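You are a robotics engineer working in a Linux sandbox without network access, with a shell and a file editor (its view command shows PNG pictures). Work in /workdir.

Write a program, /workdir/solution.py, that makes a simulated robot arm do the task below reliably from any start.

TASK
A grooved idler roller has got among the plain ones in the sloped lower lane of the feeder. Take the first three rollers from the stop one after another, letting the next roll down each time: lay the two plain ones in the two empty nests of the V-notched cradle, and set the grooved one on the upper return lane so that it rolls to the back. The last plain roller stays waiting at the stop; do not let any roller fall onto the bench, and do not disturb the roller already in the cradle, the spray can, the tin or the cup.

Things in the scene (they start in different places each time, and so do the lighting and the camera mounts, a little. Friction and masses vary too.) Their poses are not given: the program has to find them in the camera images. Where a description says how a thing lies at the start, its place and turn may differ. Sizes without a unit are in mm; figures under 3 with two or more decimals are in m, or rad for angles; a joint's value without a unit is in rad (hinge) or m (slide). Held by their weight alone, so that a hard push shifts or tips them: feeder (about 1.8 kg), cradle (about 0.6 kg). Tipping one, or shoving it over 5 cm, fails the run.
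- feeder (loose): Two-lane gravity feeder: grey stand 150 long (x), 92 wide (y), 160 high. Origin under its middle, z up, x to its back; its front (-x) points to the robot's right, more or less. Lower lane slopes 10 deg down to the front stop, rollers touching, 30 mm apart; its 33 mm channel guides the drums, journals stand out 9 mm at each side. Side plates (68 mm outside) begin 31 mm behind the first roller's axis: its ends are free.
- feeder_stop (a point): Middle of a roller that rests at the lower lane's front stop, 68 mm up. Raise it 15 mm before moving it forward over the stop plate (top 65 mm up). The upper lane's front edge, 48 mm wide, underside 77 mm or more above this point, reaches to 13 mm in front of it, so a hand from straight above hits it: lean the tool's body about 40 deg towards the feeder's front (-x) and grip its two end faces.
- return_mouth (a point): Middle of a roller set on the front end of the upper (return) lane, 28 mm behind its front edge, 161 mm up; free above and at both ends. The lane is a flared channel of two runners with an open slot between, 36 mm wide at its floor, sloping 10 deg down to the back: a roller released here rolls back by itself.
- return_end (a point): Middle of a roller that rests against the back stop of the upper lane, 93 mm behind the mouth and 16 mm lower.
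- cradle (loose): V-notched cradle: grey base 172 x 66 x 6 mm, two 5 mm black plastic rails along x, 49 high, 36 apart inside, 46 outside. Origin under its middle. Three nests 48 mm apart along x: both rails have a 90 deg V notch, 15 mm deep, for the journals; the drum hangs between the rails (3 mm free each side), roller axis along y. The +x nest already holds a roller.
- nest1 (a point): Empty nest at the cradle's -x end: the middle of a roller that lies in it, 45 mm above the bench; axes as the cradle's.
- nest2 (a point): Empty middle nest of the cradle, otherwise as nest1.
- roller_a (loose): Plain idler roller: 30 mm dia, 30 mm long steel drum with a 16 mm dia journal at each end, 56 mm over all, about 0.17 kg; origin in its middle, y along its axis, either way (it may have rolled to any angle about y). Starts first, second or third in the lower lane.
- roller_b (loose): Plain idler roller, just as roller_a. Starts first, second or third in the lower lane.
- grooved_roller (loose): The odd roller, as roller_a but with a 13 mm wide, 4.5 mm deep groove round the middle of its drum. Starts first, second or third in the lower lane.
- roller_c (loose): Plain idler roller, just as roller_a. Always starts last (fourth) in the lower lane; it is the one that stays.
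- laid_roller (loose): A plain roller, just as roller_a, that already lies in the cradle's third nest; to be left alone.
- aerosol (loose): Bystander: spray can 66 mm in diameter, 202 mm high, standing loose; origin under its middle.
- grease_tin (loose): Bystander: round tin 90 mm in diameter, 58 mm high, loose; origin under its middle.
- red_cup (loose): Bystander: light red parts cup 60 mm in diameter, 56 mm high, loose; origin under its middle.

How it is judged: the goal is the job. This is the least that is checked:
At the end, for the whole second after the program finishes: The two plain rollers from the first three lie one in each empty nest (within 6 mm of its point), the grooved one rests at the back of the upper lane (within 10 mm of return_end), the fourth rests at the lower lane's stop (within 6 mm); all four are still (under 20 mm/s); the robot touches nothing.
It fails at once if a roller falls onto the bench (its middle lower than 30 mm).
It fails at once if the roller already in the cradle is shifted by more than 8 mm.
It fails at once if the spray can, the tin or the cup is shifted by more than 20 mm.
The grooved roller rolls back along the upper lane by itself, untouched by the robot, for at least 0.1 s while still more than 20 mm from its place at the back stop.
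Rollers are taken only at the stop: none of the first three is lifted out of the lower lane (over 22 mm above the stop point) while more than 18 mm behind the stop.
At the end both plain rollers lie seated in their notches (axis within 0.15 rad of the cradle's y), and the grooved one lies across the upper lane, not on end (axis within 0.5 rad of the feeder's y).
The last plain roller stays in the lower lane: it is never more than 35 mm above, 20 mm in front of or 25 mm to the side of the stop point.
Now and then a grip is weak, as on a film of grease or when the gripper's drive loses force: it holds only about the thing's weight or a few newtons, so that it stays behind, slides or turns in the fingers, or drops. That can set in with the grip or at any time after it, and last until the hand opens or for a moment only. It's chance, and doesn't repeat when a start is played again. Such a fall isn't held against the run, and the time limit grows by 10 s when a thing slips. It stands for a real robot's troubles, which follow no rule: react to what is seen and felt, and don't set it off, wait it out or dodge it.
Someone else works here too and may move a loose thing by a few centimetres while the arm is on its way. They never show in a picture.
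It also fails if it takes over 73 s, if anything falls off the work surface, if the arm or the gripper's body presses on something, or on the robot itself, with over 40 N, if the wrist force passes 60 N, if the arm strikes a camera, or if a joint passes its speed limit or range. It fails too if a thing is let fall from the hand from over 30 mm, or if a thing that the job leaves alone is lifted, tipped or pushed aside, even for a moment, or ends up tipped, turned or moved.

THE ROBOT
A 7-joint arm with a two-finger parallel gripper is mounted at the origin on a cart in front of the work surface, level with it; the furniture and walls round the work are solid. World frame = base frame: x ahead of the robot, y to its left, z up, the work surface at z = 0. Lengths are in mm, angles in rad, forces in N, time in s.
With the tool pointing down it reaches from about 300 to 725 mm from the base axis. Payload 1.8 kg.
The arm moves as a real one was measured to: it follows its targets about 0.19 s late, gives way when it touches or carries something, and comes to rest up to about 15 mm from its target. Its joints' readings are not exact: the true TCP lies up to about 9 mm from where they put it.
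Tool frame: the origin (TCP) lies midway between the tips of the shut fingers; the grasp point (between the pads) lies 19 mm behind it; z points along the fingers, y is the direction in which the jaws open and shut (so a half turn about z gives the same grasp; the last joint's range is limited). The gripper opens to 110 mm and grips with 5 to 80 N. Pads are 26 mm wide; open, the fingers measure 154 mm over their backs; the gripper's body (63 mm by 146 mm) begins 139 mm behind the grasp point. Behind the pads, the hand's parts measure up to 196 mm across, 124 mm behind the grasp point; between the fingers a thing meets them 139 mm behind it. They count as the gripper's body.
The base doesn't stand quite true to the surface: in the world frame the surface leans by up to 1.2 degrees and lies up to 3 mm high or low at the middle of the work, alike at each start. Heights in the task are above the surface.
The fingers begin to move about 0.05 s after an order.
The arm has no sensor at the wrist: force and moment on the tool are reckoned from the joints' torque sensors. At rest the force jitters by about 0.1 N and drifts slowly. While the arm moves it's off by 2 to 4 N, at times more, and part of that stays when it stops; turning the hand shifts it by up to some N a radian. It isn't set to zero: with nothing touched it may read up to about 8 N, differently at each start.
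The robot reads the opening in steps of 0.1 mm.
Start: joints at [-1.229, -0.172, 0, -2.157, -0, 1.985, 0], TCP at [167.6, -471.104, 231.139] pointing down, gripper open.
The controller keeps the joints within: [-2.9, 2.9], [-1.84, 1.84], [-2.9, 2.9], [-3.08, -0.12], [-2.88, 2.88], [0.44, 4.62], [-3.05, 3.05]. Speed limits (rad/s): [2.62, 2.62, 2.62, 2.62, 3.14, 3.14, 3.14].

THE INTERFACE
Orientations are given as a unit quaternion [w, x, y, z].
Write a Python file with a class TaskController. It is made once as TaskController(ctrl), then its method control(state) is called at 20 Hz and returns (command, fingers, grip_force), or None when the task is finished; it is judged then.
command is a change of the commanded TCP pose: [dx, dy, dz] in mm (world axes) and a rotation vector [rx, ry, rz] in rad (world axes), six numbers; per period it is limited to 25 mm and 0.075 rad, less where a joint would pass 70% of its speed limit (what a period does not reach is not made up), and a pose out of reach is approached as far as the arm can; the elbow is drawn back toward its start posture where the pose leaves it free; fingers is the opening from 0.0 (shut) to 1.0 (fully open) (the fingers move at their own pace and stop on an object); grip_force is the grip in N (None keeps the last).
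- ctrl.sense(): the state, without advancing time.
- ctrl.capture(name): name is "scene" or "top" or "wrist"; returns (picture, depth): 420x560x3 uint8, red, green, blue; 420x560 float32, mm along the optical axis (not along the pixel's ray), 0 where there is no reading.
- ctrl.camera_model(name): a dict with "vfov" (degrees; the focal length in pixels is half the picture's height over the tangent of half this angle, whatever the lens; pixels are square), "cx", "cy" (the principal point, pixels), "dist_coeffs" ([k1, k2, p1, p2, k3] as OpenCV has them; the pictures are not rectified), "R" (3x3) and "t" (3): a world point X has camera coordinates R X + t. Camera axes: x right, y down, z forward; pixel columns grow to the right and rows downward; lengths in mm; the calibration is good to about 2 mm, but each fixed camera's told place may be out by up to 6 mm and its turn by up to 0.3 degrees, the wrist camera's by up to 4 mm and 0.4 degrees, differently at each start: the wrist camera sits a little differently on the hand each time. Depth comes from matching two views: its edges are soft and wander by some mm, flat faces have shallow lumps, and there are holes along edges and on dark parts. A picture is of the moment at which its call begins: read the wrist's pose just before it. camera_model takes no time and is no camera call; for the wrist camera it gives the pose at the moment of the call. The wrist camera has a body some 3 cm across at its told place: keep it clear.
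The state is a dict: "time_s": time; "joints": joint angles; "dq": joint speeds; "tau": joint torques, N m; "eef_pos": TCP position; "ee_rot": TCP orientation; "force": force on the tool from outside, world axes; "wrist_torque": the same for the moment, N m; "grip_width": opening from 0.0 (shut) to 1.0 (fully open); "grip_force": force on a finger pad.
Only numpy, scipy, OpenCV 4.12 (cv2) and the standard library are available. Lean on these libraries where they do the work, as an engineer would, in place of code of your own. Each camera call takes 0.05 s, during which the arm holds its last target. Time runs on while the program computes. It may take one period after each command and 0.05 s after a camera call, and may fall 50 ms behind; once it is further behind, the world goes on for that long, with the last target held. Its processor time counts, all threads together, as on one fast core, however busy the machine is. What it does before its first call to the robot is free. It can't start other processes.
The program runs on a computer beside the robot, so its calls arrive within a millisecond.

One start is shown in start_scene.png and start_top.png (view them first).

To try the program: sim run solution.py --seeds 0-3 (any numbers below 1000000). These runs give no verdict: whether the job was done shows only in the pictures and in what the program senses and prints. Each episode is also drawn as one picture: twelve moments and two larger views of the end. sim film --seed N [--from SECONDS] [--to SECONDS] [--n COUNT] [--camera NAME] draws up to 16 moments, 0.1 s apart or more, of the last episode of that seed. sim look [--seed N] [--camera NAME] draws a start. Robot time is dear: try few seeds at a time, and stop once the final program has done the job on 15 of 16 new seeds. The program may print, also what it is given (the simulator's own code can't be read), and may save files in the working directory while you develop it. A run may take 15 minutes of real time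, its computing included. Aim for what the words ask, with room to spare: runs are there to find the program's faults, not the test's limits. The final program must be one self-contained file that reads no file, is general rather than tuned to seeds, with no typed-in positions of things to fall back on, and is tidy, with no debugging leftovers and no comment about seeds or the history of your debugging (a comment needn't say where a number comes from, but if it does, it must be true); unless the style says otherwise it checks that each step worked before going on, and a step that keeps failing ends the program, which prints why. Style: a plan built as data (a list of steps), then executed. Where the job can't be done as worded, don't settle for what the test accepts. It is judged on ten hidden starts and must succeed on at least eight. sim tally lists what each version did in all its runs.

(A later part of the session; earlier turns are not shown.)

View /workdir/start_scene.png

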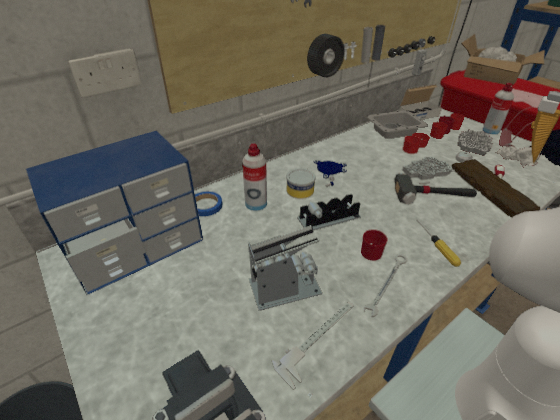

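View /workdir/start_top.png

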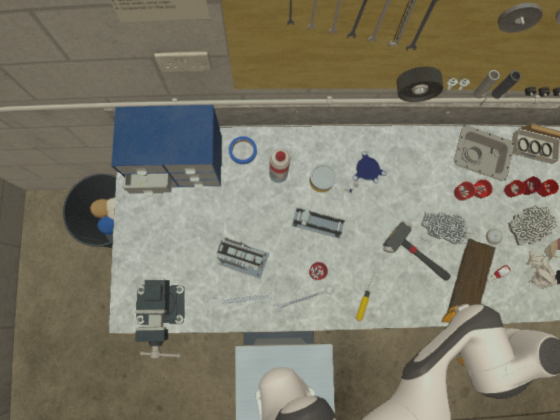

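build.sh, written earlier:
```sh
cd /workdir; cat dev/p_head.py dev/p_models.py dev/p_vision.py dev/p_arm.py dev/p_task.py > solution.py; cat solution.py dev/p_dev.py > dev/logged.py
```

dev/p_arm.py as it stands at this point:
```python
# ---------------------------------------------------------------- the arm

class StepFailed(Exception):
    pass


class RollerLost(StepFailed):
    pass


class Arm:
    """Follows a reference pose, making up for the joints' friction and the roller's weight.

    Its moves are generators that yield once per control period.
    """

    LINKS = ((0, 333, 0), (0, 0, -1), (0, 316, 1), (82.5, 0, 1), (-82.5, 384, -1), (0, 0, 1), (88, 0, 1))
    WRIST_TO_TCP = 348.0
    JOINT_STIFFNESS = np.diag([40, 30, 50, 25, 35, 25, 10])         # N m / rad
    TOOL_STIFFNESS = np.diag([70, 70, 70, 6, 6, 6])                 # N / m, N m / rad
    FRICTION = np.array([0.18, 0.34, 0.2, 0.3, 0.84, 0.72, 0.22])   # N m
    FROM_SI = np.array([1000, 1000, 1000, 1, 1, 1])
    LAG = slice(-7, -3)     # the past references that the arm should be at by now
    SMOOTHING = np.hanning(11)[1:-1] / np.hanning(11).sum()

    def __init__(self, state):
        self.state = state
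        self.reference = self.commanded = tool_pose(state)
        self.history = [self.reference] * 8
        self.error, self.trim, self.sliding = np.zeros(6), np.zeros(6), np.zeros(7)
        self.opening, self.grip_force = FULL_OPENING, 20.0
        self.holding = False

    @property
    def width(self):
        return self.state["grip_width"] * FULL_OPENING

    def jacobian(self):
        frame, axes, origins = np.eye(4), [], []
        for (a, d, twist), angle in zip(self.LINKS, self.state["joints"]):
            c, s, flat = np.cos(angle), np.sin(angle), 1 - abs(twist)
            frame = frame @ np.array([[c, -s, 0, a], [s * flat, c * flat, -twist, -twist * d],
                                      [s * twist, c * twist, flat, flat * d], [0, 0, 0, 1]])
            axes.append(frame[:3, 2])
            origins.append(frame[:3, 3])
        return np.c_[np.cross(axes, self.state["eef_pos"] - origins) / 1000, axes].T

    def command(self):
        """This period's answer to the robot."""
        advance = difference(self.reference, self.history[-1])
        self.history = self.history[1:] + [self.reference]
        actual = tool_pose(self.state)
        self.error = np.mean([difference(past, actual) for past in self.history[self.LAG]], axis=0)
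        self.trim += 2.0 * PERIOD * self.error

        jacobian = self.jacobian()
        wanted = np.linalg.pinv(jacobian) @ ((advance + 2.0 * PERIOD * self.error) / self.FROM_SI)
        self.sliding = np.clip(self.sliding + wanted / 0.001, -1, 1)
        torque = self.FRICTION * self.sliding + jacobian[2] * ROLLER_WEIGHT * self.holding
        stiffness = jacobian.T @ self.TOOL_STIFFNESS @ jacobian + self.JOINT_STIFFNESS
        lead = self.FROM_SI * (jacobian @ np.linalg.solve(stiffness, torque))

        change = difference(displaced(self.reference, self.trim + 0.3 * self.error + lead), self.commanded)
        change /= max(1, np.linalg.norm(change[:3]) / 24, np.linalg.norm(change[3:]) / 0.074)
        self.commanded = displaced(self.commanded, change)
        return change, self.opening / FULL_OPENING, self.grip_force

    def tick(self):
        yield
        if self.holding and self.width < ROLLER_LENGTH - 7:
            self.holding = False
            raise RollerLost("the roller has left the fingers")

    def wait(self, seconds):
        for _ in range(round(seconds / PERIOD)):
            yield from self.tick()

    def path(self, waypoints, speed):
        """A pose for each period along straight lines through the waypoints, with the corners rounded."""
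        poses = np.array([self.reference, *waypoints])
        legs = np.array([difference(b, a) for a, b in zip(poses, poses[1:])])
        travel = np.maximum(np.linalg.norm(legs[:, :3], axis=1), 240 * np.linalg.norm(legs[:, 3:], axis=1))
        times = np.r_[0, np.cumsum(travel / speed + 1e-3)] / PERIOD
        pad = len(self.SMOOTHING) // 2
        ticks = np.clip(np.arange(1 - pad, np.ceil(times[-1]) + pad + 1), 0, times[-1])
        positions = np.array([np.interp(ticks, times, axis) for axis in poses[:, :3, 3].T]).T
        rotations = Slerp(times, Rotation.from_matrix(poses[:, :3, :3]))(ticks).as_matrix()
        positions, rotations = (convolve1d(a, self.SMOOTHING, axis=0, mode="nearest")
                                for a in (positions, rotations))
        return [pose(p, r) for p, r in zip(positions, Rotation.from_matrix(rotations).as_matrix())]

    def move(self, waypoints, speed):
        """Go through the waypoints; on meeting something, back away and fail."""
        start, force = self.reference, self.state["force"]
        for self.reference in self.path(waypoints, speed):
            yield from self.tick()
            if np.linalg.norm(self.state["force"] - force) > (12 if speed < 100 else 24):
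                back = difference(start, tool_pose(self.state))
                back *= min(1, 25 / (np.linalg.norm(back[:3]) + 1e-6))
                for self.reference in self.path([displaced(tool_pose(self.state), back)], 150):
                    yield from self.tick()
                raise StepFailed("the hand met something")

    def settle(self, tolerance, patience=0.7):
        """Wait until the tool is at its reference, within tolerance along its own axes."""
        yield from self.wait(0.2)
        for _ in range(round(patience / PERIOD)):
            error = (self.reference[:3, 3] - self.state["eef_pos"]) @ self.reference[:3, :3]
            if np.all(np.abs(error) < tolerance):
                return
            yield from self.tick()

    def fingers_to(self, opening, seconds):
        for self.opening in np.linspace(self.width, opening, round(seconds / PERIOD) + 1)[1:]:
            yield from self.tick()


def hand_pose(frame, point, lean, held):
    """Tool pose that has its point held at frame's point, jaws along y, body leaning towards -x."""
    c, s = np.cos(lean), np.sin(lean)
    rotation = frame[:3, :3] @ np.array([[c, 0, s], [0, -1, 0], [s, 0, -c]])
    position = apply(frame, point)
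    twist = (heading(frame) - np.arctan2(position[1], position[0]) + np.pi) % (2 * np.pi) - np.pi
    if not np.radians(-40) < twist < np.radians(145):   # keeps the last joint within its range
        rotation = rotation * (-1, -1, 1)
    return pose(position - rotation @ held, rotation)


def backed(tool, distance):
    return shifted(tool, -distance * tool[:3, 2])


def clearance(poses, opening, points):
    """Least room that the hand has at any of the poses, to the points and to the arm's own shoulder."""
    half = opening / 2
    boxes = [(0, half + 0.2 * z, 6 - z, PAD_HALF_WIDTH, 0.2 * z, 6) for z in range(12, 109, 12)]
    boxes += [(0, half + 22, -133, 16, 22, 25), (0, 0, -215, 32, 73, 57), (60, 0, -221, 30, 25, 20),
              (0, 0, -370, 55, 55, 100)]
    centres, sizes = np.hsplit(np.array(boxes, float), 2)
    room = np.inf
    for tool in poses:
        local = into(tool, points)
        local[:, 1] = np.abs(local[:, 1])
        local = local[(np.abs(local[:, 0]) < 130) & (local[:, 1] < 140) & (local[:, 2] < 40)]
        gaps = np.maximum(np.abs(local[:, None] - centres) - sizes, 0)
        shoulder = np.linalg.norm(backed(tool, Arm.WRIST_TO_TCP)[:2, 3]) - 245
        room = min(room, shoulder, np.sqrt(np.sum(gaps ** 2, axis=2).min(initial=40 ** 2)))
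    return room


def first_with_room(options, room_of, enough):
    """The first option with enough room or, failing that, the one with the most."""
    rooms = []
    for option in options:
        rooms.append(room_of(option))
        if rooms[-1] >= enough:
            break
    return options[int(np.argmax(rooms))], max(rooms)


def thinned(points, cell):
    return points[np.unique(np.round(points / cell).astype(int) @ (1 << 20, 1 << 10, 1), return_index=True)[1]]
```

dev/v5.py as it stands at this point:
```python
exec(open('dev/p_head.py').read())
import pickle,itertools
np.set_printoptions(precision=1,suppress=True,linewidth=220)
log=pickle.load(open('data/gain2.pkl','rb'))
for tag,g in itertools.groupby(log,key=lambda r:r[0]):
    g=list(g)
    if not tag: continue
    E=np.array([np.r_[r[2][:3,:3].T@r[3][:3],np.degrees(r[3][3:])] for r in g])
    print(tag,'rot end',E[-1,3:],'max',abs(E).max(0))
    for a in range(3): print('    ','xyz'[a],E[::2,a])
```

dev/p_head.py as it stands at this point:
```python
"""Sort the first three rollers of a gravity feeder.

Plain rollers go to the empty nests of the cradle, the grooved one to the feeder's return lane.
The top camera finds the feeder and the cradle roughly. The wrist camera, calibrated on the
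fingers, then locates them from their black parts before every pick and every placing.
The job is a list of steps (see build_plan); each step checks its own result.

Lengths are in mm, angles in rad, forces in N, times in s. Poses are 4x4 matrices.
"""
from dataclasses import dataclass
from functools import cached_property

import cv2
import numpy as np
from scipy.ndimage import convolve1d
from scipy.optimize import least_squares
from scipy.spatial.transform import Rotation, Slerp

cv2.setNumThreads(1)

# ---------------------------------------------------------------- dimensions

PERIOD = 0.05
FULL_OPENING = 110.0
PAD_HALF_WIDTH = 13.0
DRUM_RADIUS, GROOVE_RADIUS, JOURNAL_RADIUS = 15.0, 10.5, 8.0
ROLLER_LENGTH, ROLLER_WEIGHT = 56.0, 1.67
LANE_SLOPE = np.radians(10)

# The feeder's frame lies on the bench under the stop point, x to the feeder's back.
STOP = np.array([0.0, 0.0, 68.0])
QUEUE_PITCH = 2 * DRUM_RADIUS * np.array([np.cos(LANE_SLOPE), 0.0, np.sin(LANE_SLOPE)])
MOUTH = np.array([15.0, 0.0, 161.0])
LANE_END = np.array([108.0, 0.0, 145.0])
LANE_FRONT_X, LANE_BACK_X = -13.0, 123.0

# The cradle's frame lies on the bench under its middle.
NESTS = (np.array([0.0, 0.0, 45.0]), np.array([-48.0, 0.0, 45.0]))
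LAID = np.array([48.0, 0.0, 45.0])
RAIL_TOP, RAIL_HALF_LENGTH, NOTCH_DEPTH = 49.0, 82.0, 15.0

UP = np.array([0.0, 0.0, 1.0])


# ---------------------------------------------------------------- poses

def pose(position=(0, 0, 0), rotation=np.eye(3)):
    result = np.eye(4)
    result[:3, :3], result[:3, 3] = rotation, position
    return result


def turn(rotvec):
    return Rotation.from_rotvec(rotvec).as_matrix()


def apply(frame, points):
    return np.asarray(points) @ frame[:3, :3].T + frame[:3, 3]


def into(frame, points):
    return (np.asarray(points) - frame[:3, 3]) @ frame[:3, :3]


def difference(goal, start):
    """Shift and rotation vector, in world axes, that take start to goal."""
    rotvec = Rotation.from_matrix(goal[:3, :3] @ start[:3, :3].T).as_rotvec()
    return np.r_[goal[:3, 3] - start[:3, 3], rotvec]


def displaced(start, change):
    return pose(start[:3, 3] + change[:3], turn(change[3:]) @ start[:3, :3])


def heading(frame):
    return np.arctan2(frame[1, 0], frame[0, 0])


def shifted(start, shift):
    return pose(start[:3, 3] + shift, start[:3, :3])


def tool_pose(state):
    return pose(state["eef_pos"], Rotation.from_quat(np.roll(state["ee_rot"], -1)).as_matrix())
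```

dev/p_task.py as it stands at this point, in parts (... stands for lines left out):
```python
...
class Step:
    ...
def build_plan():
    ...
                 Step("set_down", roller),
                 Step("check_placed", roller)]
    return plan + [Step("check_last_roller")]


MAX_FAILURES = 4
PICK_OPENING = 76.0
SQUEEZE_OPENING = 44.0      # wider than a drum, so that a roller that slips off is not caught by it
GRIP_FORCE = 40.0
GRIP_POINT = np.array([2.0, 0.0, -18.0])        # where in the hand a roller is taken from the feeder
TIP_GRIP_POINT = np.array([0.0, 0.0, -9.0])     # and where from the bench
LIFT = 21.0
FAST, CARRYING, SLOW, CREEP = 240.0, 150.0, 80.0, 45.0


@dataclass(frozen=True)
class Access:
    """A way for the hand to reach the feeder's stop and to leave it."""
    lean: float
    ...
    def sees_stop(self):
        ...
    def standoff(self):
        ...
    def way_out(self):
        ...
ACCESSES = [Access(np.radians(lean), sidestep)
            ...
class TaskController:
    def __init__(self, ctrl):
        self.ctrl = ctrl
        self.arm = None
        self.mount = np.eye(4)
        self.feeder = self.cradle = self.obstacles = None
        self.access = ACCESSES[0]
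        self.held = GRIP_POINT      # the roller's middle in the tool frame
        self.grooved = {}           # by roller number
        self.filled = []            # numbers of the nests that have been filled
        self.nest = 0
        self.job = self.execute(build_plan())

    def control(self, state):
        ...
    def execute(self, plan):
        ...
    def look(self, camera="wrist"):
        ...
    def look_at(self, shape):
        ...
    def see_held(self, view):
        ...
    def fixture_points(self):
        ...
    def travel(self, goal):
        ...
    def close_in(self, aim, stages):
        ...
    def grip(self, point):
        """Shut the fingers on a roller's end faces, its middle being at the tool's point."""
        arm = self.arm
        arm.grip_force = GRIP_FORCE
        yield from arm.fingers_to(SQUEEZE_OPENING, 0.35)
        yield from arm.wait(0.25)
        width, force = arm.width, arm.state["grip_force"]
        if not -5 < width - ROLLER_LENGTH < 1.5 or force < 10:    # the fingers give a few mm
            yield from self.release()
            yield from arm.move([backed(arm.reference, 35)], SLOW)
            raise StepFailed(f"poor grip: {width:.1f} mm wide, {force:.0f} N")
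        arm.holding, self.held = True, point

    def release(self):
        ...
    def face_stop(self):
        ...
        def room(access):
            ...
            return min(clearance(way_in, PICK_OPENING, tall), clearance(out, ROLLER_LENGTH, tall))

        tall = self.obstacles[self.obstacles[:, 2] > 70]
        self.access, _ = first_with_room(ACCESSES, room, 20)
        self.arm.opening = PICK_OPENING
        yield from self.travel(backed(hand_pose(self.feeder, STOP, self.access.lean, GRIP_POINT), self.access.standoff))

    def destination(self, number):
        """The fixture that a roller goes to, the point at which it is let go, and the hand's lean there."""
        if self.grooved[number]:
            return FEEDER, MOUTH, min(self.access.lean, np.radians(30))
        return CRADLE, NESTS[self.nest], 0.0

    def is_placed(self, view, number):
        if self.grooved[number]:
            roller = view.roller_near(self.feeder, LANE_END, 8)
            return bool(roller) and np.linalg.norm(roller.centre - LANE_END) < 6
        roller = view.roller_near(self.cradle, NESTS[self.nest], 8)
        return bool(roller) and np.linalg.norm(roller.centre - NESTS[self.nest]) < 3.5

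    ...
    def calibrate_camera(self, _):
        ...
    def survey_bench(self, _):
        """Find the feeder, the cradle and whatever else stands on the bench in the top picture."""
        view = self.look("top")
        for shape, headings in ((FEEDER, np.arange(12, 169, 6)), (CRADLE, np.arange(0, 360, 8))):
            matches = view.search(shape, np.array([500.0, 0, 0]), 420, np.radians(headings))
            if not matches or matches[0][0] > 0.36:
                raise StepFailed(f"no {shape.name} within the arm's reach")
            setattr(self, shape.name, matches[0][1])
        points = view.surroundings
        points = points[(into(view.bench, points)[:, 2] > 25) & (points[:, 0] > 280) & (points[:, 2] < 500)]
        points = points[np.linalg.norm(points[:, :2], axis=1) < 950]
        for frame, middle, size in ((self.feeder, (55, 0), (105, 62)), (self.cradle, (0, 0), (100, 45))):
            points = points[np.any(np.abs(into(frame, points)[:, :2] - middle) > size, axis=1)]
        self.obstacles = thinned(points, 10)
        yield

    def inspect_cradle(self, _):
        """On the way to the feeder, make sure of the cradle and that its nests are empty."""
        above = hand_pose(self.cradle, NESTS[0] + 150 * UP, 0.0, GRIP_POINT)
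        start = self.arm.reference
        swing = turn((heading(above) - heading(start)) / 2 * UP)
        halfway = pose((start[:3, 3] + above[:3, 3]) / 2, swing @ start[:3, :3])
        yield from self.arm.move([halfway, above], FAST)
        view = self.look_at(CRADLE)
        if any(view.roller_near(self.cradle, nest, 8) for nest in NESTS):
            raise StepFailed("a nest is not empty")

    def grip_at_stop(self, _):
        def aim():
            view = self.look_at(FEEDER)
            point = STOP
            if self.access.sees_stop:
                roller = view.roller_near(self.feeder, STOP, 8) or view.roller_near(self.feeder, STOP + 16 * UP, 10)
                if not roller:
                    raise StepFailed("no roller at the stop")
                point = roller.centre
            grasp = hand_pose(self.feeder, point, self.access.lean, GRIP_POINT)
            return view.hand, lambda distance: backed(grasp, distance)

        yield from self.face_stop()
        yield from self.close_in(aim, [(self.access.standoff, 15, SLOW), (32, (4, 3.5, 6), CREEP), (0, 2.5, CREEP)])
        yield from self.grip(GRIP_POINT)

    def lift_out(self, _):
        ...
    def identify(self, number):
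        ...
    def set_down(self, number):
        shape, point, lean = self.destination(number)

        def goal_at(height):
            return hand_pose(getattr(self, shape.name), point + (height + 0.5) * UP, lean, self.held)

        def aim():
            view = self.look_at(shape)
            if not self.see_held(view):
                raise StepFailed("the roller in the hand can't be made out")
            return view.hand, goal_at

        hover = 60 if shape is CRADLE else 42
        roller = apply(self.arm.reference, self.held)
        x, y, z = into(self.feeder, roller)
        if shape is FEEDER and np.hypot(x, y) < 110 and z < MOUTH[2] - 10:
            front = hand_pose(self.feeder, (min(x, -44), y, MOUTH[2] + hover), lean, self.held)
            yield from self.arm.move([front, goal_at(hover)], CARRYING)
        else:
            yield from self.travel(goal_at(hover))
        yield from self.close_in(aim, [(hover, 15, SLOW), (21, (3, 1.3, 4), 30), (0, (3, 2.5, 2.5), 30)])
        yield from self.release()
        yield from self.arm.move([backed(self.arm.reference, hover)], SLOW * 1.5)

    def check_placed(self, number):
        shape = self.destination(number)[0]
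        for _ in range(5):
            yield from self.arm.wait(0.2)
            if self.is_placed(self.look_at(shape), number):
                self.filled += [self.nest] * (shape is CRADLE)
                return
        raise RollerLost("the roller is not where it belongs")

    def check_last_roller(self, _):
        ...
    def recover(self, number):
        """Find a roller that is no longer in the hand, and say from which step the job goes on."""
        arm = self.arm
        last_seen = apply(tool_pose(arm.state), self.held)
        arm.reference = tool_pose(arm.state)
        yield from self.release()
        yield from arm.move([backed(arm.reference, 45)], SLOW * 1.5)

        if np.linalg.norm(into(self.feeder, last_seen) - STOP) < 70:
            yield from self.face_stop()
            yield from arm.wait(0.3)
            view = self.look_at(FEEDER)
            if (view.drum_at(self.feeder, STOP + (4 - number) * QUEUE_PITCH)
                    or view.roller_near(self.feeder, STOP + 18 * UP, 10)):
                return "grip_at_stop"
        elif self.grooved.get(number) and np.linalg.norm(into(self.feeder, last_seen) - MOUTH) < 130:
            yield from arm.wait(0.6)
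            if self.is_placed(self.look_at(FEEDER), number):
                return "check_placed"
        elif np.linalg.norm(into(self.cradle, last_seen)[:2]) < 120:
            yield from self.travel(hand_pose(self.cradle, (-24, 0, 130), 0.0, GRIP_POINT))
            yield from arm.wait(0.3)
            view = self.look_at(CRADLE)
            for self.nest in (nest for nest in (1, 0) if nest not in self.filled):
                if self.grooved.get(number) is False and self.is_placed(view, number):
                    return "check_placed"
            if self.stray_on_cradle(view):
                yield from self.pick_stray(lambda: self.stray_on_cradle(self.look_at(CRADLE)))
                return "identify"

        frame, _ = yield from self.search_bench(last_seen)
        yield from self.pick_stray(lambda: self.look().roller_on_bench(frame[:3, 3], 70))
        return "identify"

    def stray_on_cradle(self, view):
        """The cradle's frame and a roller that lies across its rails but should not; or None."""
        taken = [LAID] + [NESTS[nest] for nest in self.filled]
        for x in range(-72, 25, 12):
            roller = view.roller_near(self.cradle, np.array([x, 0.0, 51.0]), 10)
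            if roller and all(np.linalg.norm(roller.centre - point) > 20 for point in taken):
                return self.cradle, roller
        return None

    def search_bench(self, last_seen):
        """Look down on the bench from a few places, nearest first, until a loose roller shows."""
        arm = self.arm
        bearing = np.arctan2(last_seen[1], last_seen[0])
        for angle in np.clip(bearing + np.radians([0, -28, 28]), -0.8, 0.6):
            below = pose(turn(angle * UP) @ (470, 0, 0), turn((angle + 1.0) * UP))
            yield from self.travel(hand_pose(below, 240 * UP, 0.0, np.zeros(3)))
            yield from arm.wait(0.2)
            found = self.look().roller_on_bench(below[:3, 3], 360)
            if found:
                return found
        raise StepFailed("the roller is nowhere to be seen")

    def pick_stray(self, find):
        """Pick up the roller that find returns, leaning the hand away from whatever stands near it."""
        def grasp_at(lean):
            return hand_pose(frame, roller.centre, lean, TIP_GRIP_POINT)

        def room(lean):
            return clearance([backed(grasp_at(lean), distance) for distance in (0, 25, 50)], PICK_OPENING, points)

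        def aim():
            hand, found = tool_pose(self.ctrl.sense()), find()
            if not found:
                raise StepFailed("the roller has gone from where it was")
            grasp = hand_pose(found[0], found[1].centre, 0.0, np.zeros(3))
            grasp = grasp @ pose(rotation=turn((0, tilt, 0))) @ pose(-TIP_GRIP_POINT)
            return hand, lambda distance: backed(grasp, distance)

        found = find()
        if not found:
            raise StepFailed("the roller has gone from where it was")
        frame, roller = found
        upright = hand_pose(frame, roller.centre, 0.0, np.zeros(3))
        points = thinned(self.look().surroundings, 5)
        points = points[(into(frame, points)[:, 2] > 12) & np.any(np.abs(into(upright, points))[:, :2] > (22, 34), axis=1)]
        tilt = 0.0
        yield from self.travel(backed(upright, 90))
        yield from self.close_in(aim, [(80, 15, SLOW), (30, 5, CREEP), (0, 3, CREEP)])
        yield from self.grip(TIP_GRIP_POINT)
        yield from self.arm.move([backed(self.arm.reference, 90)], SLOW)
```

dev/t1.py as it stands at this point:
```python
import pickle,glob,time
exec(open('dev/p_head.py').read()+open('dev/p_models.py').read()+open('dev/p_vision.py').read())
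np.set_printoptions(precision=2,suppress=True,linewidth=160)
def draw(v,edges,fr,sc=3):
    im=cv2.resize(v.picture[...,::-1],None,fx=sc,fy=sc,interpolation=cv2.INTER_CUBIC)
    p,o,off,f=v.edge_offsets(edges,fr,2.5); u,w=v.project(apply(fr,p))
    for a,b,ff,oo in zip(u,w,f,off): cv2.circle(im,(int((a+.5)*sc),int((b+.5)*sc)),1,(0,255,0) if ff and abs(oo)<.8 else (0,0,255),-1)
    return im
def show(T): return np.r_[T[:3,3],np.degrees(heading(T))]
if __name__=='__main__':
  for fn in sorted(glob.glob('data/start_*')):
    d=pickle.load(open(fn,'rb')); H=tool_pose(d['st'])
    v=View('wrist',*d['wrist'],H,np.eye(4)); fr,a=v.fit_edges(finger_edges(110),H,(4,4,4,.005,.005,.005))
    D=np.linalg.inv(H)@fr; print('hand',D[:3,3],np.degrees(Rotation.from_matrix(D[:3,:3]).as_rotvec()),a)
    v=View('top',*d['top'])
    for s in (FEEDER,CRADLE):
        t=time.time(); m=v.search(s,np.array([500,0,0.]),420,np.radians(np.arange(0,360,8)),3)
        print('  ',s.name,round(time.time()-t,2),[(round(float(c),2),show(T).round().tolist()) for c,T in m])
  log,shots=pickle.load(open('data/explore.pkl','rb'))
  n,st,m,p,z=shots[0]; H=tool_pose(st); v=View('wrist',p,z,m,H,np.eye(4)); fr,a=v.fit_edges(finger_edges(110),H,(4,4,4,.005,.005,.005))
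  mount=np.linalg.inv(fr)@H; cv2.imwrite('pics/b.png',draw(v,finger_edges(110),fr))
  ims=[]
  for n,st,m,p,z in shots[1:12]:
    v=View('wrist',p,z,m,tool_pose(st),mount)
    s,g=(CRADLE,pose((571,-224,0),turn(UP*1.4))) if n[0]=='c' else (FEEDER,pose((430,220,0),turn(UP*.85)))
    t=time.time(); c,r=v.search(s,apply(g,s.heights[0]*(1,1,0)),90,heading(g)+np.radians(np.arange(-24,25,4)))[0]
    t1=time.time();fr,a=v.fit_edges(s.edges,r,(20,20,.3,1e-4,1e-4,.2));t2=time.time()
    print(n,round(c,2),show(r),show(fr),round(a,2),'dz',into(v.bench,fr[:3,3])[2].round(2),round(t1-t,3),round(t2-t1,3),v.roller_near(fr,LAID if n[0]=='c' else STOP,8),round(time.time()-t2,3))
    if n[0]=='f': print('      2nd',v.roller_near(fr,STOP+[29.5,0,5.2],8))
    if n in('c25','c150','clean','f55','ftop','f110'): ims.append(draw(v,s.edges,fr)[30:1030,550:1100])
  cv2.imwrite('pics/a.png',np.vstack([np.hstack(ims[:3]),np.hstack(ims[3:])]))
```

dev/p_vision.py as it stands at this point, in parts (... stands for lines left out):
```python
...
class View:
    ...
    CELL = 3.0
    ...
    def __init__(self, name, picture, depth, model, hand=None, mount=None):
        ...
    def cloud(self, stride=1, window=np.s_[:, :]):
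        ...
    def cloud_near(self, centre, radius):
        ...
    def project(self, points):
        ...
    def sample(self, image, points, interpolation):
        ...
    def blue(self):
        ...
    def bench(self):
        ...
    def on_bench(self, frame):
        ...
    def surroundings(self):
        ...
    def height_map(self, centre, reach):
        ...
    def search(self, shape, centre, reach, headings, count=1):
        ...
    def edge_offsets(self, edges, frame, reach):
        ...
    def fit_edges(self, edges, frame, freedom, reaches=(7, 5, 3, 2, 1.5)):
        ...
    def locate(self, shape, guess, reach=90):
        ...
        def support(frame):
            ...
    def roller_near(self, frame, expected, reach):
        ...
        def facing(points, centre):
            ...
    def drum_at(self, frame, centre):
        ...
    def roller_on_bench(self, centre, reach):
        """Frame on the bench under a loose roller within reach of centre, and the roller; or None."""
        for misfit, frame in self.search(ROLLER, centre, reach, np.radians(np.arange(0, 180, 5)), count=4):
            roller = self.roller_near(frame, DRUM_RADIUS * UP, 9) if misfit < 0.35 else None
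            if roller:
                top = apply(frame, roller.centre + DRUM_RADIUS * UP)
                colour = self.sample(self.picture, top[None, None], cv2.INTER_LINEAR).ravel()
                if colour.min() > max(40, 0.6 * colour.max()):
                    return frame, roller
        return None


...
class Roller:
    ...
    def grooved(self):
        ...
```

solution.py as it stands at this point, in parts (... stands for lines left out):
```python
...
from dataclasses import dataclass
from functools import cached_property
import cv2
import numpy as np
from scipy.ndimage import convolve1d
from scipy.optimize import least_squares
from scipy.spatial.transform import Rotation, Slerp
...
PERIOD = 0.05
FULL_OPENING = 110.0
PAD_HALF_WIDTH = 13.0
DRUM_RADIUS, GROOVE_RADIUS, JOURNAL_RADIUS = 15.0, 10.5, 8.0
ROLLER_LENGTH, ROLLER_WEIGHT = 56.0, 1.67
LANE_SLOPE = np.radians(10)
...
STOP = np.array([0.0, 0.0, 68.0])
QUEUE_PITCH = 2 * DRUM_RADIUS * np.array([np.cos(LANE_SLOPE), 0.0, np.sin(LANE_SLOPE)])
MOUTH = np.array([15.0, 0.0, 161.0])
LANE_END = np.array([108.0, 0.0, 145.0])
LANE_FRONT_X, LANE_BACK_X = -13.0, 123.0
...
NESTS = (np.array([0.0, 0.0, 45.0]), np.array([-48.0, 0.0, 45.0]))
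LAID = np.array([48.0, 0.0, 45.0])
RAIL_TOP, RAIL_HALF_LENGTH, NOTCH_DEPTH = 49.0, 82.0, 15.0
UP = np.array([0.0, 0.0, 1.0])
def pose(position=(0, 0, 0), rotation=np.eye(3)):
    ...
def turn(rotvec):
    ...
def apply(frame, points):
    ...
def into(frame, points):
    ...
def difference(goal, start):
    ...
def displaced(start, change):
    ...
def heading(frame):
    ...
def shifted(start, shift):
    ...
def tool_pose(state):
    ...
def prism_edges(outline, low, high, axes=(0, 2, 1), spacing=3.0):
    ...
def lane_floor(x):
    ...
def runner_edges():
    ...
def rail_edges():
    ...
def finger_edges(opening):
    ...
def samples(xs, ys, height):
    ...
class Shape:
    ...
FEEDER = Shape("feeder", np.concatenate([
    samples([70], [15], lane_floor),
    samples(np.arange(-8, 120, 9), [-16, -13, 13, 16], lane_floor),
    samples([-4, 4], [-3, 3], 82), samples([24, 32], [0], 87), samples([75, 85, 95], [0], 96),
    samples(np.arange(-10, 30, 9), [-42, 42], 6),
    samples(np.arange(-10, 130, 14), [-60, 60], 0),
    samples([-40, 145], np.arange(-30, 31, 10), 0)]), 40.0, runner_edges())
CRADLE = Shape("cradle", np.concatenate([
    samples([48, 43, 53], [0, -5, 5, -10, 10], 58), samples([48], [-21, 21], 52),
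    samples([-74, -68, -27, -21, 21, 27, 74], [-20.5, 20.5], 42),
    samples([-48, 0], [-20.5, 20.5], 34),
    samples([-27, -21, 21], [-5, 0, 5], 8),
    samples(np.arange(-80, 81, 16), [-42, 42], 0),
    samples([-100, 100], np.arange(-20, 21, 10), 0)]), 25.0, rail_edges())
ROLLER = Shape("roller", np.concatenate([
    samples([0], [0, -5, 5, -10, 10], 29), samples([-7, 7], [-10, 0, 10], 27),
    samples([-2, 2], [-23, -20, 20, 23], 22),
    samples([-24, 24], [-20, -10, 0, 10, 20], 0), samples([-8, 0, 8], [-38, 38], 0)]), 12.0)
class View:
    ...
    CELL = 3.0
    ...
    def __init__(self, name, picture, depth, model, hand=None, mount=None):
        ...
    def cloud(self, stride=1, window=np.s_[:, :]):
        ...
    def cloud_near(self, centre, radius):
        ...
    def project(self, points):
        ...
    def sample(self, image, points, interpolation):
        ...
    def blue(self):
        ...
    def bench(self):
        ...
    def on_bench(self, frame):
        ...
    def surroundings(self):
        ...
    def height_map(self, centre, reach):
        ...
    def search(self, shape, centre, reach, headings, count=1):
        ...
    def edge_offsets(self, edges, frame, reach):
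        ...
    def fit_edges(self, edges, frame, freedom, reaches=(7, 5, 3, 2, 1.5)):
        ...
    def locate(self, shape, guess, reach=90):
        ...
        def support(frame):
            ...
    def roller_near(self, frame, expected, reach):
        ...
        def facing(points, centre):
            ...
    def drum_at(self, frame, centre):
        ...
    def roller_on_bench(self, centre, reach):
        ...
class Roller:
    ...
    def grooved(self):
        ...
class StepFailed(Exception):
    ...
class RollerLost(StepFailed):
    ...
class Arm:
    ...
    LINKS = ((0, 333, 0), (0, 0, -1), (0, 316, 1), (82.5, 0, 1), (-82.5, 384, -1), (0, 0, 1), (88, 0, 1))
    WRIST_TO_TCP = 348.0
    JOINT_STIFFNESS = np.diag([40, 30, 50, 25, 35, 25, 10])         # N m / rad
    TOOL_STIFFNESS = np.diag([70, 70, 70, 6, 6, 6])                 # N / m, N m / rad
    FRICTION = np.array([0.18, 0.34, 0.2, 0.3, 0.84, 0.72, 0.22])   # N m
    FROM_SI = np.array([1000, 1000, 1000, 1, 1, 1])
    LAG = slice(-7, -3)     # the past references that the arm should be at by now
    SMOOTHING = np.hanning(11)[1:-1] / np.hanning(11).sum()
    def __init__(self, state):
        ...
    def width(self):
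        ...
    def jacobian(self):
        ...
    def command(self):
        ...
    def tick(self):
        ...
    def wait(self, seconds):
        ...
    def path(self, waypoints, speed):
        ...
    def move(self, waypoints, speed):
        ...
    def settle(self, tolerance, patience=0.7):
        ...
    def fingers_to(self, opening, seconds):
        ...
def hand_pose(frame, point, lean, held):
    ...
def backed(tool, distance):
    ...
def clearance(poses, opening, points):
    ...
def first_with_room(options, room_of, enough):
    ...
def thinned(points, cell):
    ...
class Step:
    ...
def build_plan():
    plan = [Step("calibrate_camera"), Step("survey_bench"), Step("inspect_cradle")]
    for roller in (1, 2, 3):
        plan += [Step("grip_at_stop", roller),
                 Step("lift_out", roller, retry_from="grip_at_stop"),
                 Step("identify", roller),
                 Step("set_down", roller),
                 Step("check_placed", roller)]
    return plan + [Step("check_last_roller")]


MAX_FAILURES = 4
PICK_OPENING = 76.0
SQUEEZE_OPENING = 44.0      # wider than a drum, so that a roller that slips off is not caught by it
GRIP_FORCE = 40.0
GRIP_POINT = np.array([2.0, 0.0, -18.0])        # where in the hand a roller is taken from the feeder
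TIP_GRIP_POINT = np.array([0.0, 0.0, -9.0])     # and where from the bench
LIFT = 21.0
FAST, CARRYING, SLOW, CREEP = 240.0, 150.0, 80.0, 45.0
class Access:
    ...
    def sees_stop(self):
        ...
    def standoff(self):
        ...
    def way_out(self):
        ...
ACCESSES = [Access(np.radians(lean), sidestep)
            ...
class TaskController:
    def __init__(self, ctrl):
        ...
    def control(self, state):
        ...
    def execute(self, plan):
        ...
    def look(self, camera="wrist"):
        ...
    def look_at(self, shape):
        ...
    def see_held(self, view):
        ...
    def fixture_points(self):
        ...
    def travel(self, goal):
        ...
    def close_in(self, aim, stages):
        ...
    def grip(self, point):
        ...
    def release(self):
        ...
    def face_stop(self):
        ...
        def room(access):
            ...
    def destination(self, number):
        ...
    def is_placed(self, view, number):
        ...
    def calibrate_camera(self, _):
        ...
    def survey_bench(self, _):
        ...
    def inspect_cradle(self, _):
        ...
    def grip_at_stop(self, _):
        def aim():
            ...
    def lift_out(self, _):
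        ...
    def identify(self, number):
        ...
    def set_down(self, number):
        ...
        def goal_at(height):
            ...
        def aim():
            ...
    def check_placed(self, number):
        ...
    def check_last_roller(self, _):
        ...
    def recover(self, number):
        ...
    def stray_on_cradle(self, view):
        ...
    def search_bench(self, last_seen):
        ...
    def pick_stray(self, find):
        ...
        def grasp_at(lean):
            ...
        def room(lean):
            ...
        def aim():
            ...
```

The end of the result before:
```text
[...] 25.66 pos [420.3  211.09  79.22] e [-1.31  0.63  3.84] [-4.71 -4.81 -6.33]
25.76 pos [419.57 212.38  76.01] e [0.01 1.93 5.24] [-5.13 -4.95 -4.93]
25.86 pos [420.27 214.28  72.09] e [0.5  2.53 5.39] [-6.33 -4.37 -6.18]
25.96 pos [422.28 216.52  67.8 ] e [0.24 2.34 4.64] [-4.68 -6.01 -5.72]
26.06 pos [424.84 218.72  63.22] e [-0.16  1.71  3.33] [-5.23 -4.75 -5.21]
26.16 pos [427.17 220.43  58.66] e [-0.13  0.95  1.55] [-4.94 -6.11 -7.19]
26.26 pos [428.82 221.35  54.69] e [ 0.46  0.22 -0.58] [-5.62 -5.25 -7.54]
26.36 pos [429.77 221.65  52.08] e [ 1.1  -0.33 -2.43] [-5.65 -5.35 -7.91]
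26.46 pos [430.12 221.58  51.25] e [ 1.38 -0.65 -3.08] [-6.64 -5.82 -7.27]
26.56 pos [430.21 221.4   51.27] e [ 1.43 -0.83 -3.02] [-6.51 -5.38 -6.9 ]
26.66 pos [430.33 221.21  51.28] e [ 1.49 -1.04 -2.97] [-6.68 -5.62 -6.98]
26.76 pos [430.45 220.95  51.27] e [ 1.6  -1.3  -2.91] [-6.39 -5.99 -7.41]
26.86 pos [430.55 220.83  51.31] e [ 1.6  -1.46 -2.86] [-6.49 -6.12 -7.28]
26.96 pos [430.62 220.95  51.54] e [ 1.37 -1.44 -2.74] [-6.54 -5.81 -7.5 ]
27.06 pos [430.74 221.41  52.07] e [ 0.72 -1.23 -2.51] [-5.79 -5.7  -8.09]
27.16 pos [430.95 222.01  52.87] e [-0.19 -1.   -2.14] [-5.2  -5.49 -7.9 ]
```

```bash
cd /workdir; cat > dev/q3.py <<'E'
exec(open('dev/rv.py').read())
import sys
for i in sys.argv[1:]:
  log,V,ev=load(i)
  E=np.array([r[2] for r in log]); trim=np.cumsum(E,0)*.1; R=np.array([r[1][:3,3] for r in log]); Y=np.array([r[0]['eef_pos'] for r in log])
  C=R+(trim+.3*E)[:,:3]
  n=len(C); ks=range(1,11); A=np.stack([C[11-k:n-k]-C[0:n-11] for k in ks],-1); b=Y[11:]-C[:n-11]
  A=np.diff(A,axis=0).reshape(-1,10); b=np.diff(b,axis=0).ravel()
  from scipy.optimize import nnls
  w=nnls(A,b)[0]; print(i,w,w.sum(),(w*np.array(ks)).sum()+11*(1-w.sum()))
E
python3 dev/q3.py 60.9 51.6
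```

```text
60.9 [0.   0.   0.   0.26 0.22 0.19 0.16 0.12 0.09 0.04] 1.0747565878621848 5.698078952160542
51.6 [0.   0.   0.   0.41 0.28 0.15 0.06 0.05 0.21 0.26] 1.4272586762712032 4.574002795282627
```

```bash
cd /workdir; python3 - <<'E'
s=open('dev/p_arm.py').read()
s=s.replace("LAG = slice(-7, -3) ","LAG = slice(-8, -4) ").replace("self.width < ROLLER_LENGTH - 7","self.width < ROLLER_LENGTH - 10")
a=s.index("    position = apply(frame, point)\n"); b=s.index("def backed")
s=s[:a]+'''    return pose(apply(frame, point) - rotation @ held, rotation)


def facing(frame, point, wanted=None):
    """frame moved to its point and, if that brings its heading nearer to wanted, turned about.

    Without wanted, it gets the heading that suits the range of the arm's last joint.
    """
    frame = frame @ pose(point)
    if wanted is None:
        wanted = np.arctan2(frame[1, 3], frame[0, 3]) + np.radians(55)
    return frame if np.cos(heading(frame) - wanted) > 0 else frame @ pose(rotation=turn(np.pi * UP))


'''+s[b:]
open('dev/p_arm.py','w').write(s)
s=open('dev/p_head.py').read()
s=s.replace("UP = np.array([0.0, 0.0, 1.0])","ORIGIN, UP = np.zeros(3), np.array([0.0, 0.0, 1.0])").replace("def pose(position=(0, 0, 0)","def pose(position=ORIGIN")
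open('dev/p_head.py','w').write(s)
s=open('dev/p_task.py').read()
s=s.replace("SQUEEZE_OPENING = 44.0 ","SQUEEZE_OPENING = 42.0 ").replace("GRIP_FORCE = 40.0","GRIP_FORCE = 28.0")
s=s.replace("if not -5 < width - ROLLER_LENGTH < 1.5 or force < 10:    # the fingers give a few mm","if not -8 < width - ROLLER_LENGTH < 1.5 or force < 10:    # the pads give by some mm")
s=s.replace("240.0, 150.0, 80.0, 45.0","260.0, 160.0, 95.0, 55.0")
s=s.replace("(32, (4, 3.5, 6), CREEP), (0, 2.5, CREEP)]","(32, (5, 4, 7), CREEP), (0, (3, 3, 4), CREEP)]")
s=s.replace("[(hover, 15, SLOW), (21, (3, 1.3, 4), 30), (0, (3, 2.5, 2.5), 30)]","[(hover, 15, SLOW), (21, (3.5, 1.4, 4.5), 35), (0, (3, 2.5, 2.5), 35)]")
s=s.replace("yield from arm.fingers_to(SQUEEZE_OPENING, 0.35)\n        yield from arm.wait(0.25)","yield from arm.fingers_to(SQUEEZE_OPENING, 0.35)\n        yield from arm.wait(0.2)")
s=s.replace('''        self.access = ACCESSES[0]
''','''        self.cradle_heading = None  # of the hand, when it is over the cradle
        self.access = ACCESSES[0]
''')
a=s.index("    def destination("); b=s.index("    def is_placed")
s=s[:a]+'''    def over_cradle(self, point, held=GRIP_POINT):
        return hand_pose(facing(self.cradle, point, self.cradle_heading), ORIGIN, 0.0, held)

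    def destination(self, number):
        return FEEDER if self.grooved[number] else CRADLE

'''+s[b:]
s=s.replace("        self.obstacles = thinned(points, 10)\n","        self.obstacles = thinned(points, 10)\n        self.cradle_heading = heading(facing(self.cradle, ORIGIN))\n")
s=s.replace("above = hand_pose(self.cradle, NESTS[0] + 150 * UP, 0.0, GRIP_POINT)","above = self.over_cradle(NESTS[0] + 150 * UP)")
s=s.replace('''        shape, point, lean = self.destination(number)

        def goal_at(height):
            return hand_pose(getattr(self, shape.name), point + (height + 0.5) * UP, lean, self.held)
''','''        shape, lean = self.destination(number), min(self.access.lean, np.radians(30))

        def goal_at(height):
            if shape is CRADLE:
                return self.over_cradle(NESTS[self.nest] + (height + 0.5) * UP, self.held)
            return hand_pose(self.feeder, MOUTH + (height + 0.5) * UP, lean, self.held)
''')
s=s.replace("shape = self.destination(number)[0]","shape = self.destination(number)")
s=s.replace("hand_pose(self.cradle, (-24, 0, 130), 0.0, GRIP_POINT)","self.over_cradle((-24, 0, 130))")
s=s.replace("0.0, np.zeros(3)))\n            yield from arm.wait(0.2)","0.0, ORIGIN))\n            yield from arm.wait(0.2)")
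s=s.replace('''            if self.stray_on_cradle(view):
                yield from self.pick_stray(lambda: self.stray_on_cradle(self.look_at(CRADLE)))
                return "identify"

        frame, _ = yield from self.search_bench(last_seen)
        yield from self.pick_stray(lambda: self.look().roller_on_bench(frame[:3, 3], 70))
        return "identify"
''','''            stray = self.stray_on_cradle(view)
            if stray is not None:
                yield from self.pick_stray(view, stray, lambda view, _: self.stray_on_cradle(view))
                return "identify"

        view, stray = yield from self.search_bench(last_seen)
        yield from self.pick_stray(view, stray, lambda view, last: view.roller_on_bench(last[:3, 3], 90))
        return "identify"
''')
a=s.index("    def stray_on_cradle"); 
s=s[:a]+'''    def stray_on_cradle(self, view):
        """Pose of a roller that lies across the cradle's rails but should not, or None."""
        cradle = view.locate(CRADLE, self.cradle)
        taken = [LAID] + [NESTS[nest] for nest in self.filled]
        for x in range(-72, 25, 12) if cradle is not None else ():
            roller = view.roller_near(cradle, np.array([x, 0.0, 51.0]), 10)
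            if roller and all(np.linalg.norm(roller.centre - point) > 20 for point in taken):
                return cradle @ pose(roller.centre)
        return None

    def search_bench(self, last_seen):
        """Look down on the bench from a few places, nearest first, until a loose roller shows."""
        bearing = np.arctan2(last_seen[1], last_seen[0])
        for angle in np.clip(bearing + np.radians([0, -28, 28]), -0.8, 0.6):
            below = pose(turn(angle * UP) @ (470, 0, 0), turn((angle + 1.0) * UP))
            yield from self.travel(hand_pose(below, 240 * UP, 0.0, ORIGIN))
            yield from self.arm.wait(0.2)
            view = self.look()
            stray = view.roller_on_bench(below[:3, 3], 360)
            if stray is not None:
                return view, stray
        raise StepFailed("the roller is nowhere to be seen")

    def pick_stray(self, view, stray, find):
        """Pick up the roller at the pose stray, leaning the hand away from whatever stands near it."""
        def room(lean):
            grasp = hand_pose(stray, ORIGIN, lean, TIP_GRIP_POINT)
            return clearance([backed(grasp, distance) for distance in (0, 30, 60, 90)], PICK_OPENING, points)

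        def aim():
            nonlocal stray
            view = self.look()
            found = find(view, stray)
            if found is None:
                raise StepFailed("the roller has gone from where it was")
            stray = facing(found, ORIGIN, heading(stray))
            grasp = hand_pose(stray, ORIGIN, lean, TIP_GRIP_POINT)
            return view.hand, lambda distance: backed(grasp, distance)

        stray = facing(stray, ORIGIN)
        x, y, z = np.abs(into(stray, view.surroundings)).T
        beside = (x > DRUM_RADIUS + 6) | (y > ROLLER_LENGTH / 2 + 6) | (z > DRUM_RADIUS + 8)
        points = thinned(view.surroundings[beside & (into(stray, view.surroundings)[:, 2] > -4)], 5)
        lean, room = first_with_room(np.radians([0, 15, -15, 30, -30]), room, 8)
        if room <= 0:
            raise StepFailed("the roller lies where the fingers can't get at its ends")
        yield from self.travel(backed(hand_pose(stray, ORIGIN, lean, TIP_GRIP_POINT), 90))
        yield from self.close_in(aim, [(90, 15, SLOW), (35, 6, CREEP), (0, (3, 4, 3), CREEP)])
        yield from self.grip(TIP_GRIP_POINT)
        yield from self.arm.move([backed(self.arm.reference, 90)], SLOW)
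'''
open('dev/p_task.py','w').write(s)
s=open('dev/p_vision.py').read()
s=s.replace('"""Frame on the bench under a loose roller within reach of centre, and the roller; or None."""','"""Pose of a grey roller that lies loose on the bench within reach of centre, or None."""').replace("                    return frame, roller\n","                    return frame @ pose(roller.centre)\n")
open('dev/p_vision.py','w').write(s)
E
sh dev/build.sh; sim run dev/logged.py --seeds 0,2,3,14 2>&1 || sim run dev/logged.py --seeds 2-5
```

```text
seed 0: ran (49.78 s, 0.17 s of it while the program computed)
  peaks (forces smoothed over 0.04 s; joint_speed as a share of its limit): {'wrist_N': 3.53, 'joint_speed': 0.35}
  printed:
    Done: two plain rollers are in the cradle and the grooved one is on the return lane.
    id 60.9 access 31.0 0 grooved [2] looks 31 | calib@0.0 surve@0.1 inspe@0.3 grip_@3.2 lift_@8.6 ident@10.8 set_d@10.9 check@18.4 grip_@18.6 lift_@24.1 ident@26.2 set_d@26.3 check@31.3 grip_@31.5 lift_@36.1 ident@38.2 set_d@38.3 check@45.6 check@45.8
seed 2: ran (48.44 s, 0.14 s of it while the program computed)
  peaks (forces smoothed over 0.04 s; joint_speed as a share of its limit): {'wrist_N': 3.97, 'joint_speed': 0.33}
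  printed:
    Done: two plain rollers are in the cradle and the grooved one is on the return lane.
    id 61.1 access 38.0 0 grooved [1] looks 31 | calib@0.0 surve@0.1 inspe@0.3 grip_@2.2 lift_@7.6 ident@10.0 set_d@10.1 check@15.0 grip_@15.2 lift_@19.8 ident@22.1 set_d@22.2 check@29.3 grip_@29.5 lift_@34.9 ident@37.1 set_d@37.2 check@44.4 check@44.6
seed 3: ran (45.1 s, 0.2 s of it while the program computed)
  peaks (forces smoothed over 0.04 s; joint_speed as a share of its limit): {'wrist_N': 3.34, 'joint_speed': 0.34}
  printed:
    Done: two plain rollers are in the cradle and the grooved one is on the return lane.
    id 35.7 access 38.0 0 grooved [2] looks 31 | calib@0.0 surve@0.1 inspe@0.3 grip_@2.6 lift_@7.5 ident@9.7 set_d@9.8 check@15.8 grip_@16.1 lift_@20.9 ident@23.1 set_d@23.2 check@28.1 grip_@28.4 lift_@33.0 ident@35.2 set_d@35.4 check@41.6 check@41.8
seed 14: ran (48.12 s, 0.22 s of it while the program computed)
  peaks (forces smoothed over 0.04 s; joint_speed as a share of its limit): {'wrist_N': 4.01, 'joint_speed': 0.29}
  printed:
    Done: two plain rollers are in the cradle and the grooved one is on the return lane.
    id 51.6 access 6.0 45 grooved [3] looks 31 | calib@0.0 surve@0.1 inspe@0.3 grip_@3.6 lift_@9.6 ident@11.9 set_d@12.0 check@17.9 grip_@18.1 lift_@23.7 ident@26.0 set_d@26.1 check@32.6 grip_@32.8 lift_@38.4 ident@40.7 set_d@40.8 check@45.8 check@46.0
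seed 0 drawn, picture: /workdir/pics/film_28_0.png
seed 2 drawn, picture: /workdir/pics/film_28_2.png
seed 3 drawn, picture: /workdir/pics/film_28_3.png
seed 14 drawn, picture: /workdir/pics/film_28_14.png
4 run
```

View /workdir/pics/film_28_14.png

```bash
cd /workdir; cat > dev/audit.py <<'E'
exec(open('dev/rv.py').read())
import sys
for i in sys.argv[1:]:
  log,V,ev=load(i); print('==',i); Fs=[];Ks=[]
  for a,b in zip(V[2:],V[3:]+[None]):
    last=b is None or b.step!=a.step
    if not last: continue
    v=a; near=np.linalg.norm(into(v.F,v.hand[:3,3])[:2]-[30,0])<110
    G=v.locate(FEEDER,v.F) if near else v.locate(CRADLE,v.K)
    if G is None: print(v.t,'none');continue
    if v.step[0] in('grip_at_stop','set_down'):
        h=v.roller_near(v.hand,v.held,14); print('  %5.1f %-13s'%(v.t,v.step[0]),'FK'[1-near],show(G),'pt',into(G,apply(v.hand,v.held)),'held',h and h.centre)
  print('  widths',sorted({round(st['grip_width']*110) for st,_,_,step,op,h in log if h}),'min force',min(st['grip_force'] for st,_,_,step,op,h in log if h),'q4min',min(r[0]['joints'][3] for r in log).round(2),'q7min',min(r[0]['joints'][6] for r in log).round(2))
E
python3 dev/audit.py 60.9 61.1 35.7 51.6; sim film --seed 14 --from 6 --to 14 --n 12 --camera scene
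```

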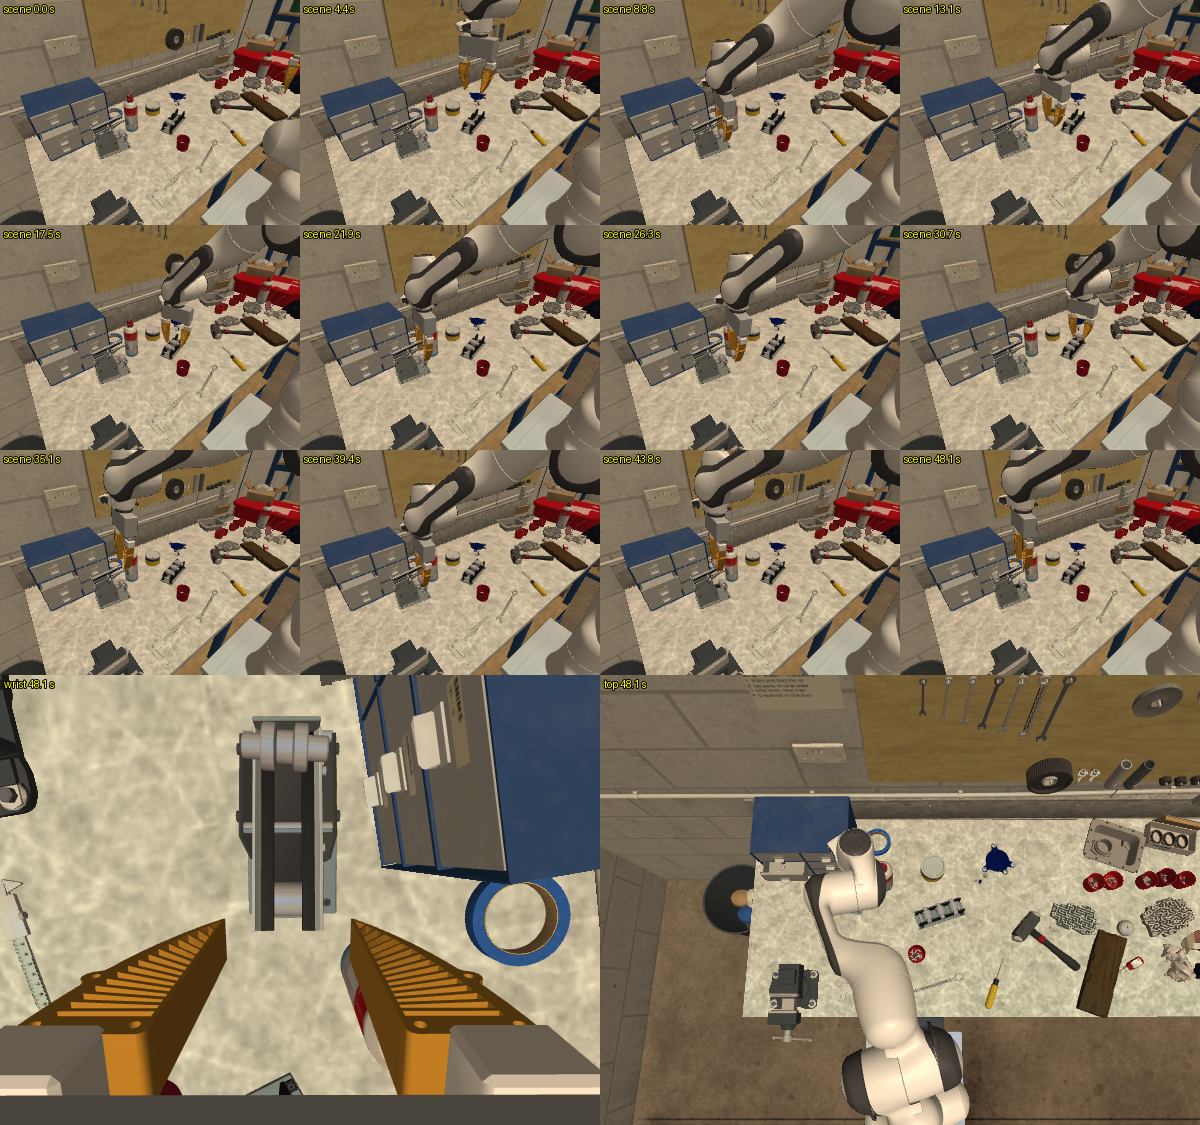

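```text
== 60.9
    8.0 grip_at_stop  F [424.49 216.39   3.73  49.97] pt [-0.41 -0.38 64.89] held [  3.97   0.   -19.58]
   17.2 set_down      K [ 568.61 -224.33    0.36   83.11] pt [-0.54  0.51 47.22] held [  3.3    0.   -19.68]
   23.5 grip_at_stop  F [424.57 216.52   3.81  49.97] pt [ 0.1  -0.81 67.24] held [  3.47   0.   -19.53]
   30.3 set_down      F [426.18 215.79   4.83  49.74] pt [ 14.27  -0.83 160.9 ] held [  2.9    0.   -19.74]
   35.5 grip_at_stop  F [425.23 217.34   4.1   49.88] pt [ 1.77  0.69 70.4 ] held [ -0.09   0.   -17.7 ]
   44.4 set_down      K [ 567.82 -224.8    -0.44   83.08] pt [-49.63   0.82  46.4 ] held [  0.88   0.   -18.7 ]
  widths [53] min force 27.99828535033157 q4min -3.07 q7min -1.95
== 61.1
    7.0 grip_at_stop  F [555.29 203.26   1.11  59.83] pt [-0.78 -0.88 65.83] held [  3.77   0.   -18.49]
   14.0 set_down      F [557.74 201.71   2.09  59.55] pt [ 14.3   -0.59 161.12] held [  3.18   0.   -18.63]
   19.2 grip_at_stop  F [554.95 203.3    1.21  59.8 ] pt [ 0.26 -0.72 66.83] held [  3.6   0.  -18.8]
   28.1 set_down      K [ 509.64 -270.82   -0.48    9.98] pt [-0.57 -0.34 45.5 ] held [  3.14   0.   -18.39]
   34.3 grip_at_stop  F [555.11 203.26   1.24  59.78] pt [ 0.11 -0.87 66.59] held [  3.74   0.   -18.73]
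   43.2 set_down      K [ 509.27 -270.63   -0.67   10.03] pt [-48.25   0.14  45.43] held [  2.98   0.   -18.73]
  widths [52, 53] min force 27.999378723870905 q4min -2.63 q7min -2.07
== 35.7
    6.8 grip_at_stop  F [419.1  107.18  -0.67  63.88] pt [-1.49 -0.21 65.71] held [  4.54   0.   -18.18]
   14.7 set_down      K [ 551.35 -172.16   -0.35   51.03] pt [-0.15 -0.05 45.68] held [  4.11   0.   -18.54]
   20.3 grip_at_stop  F [419.18 107.21  -0.56  63.88] pt [-0.12 -0.29 67.21] held [  4.67   0.   -18.27]
   27.1 set_down      F [421.44 104.34   0.45  63.51] pt [ 13.93  -0.21 161.12] held [  4.43   0.   -18.62]
   32.4 grip_at_stop  F [419.53 107.27  -0.25  63.86] pt [ 2.16  0.46 67.25] held [  3.32   0.   -19.53]
   40.4 set_down      K [ 550.7  -172.28   -1.     51.08] pt [-47.86   0.24  45.55] held [  5.24   0.   -18.18]
  widths [53] min force 27.997760482976446 q4min -2.96 q7min -2.26
== 51.6
    9.0 grip_at_stop  F [600.1  194.9    2.34  80.38] pt [-2.91 -1.63 68.43] held [  3.87   0.   -16.84]
   16.7 set_down      K [556.19 -98.29  -0.04 108.61] pt [-0.16 -0.22 45.87] held [ -1.39   0.   -17.58]
   23.1 grip_at_stop  F [600.23 195.05   2.4   80.42] pt [-5.56 -0.75 67.48] held [  3.11   0.   -17.05]
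   31.4 set_down      K [555.69 -99.37  -0.77 108.6 ] pt [-48.45   0.65  45.77] held [  3.31   0.   -16.85]
   37.8 grip_at_stop  F [600.2  195.02   2.39  80.43] pt [ 0.02 -0.45 67.3 ] held [  2.61   0.   -17.08]
   44.7 set_down      F [601.44 192.2    2.26  80.26] pt [ 14.97  -0.13 161.78] held [  3.75   0.   -16.91]
  widths [53] min force 27.99142485489199 q4min -2.35 q7min -2.16
picture: /workdir/pics/part_1_14.png
```

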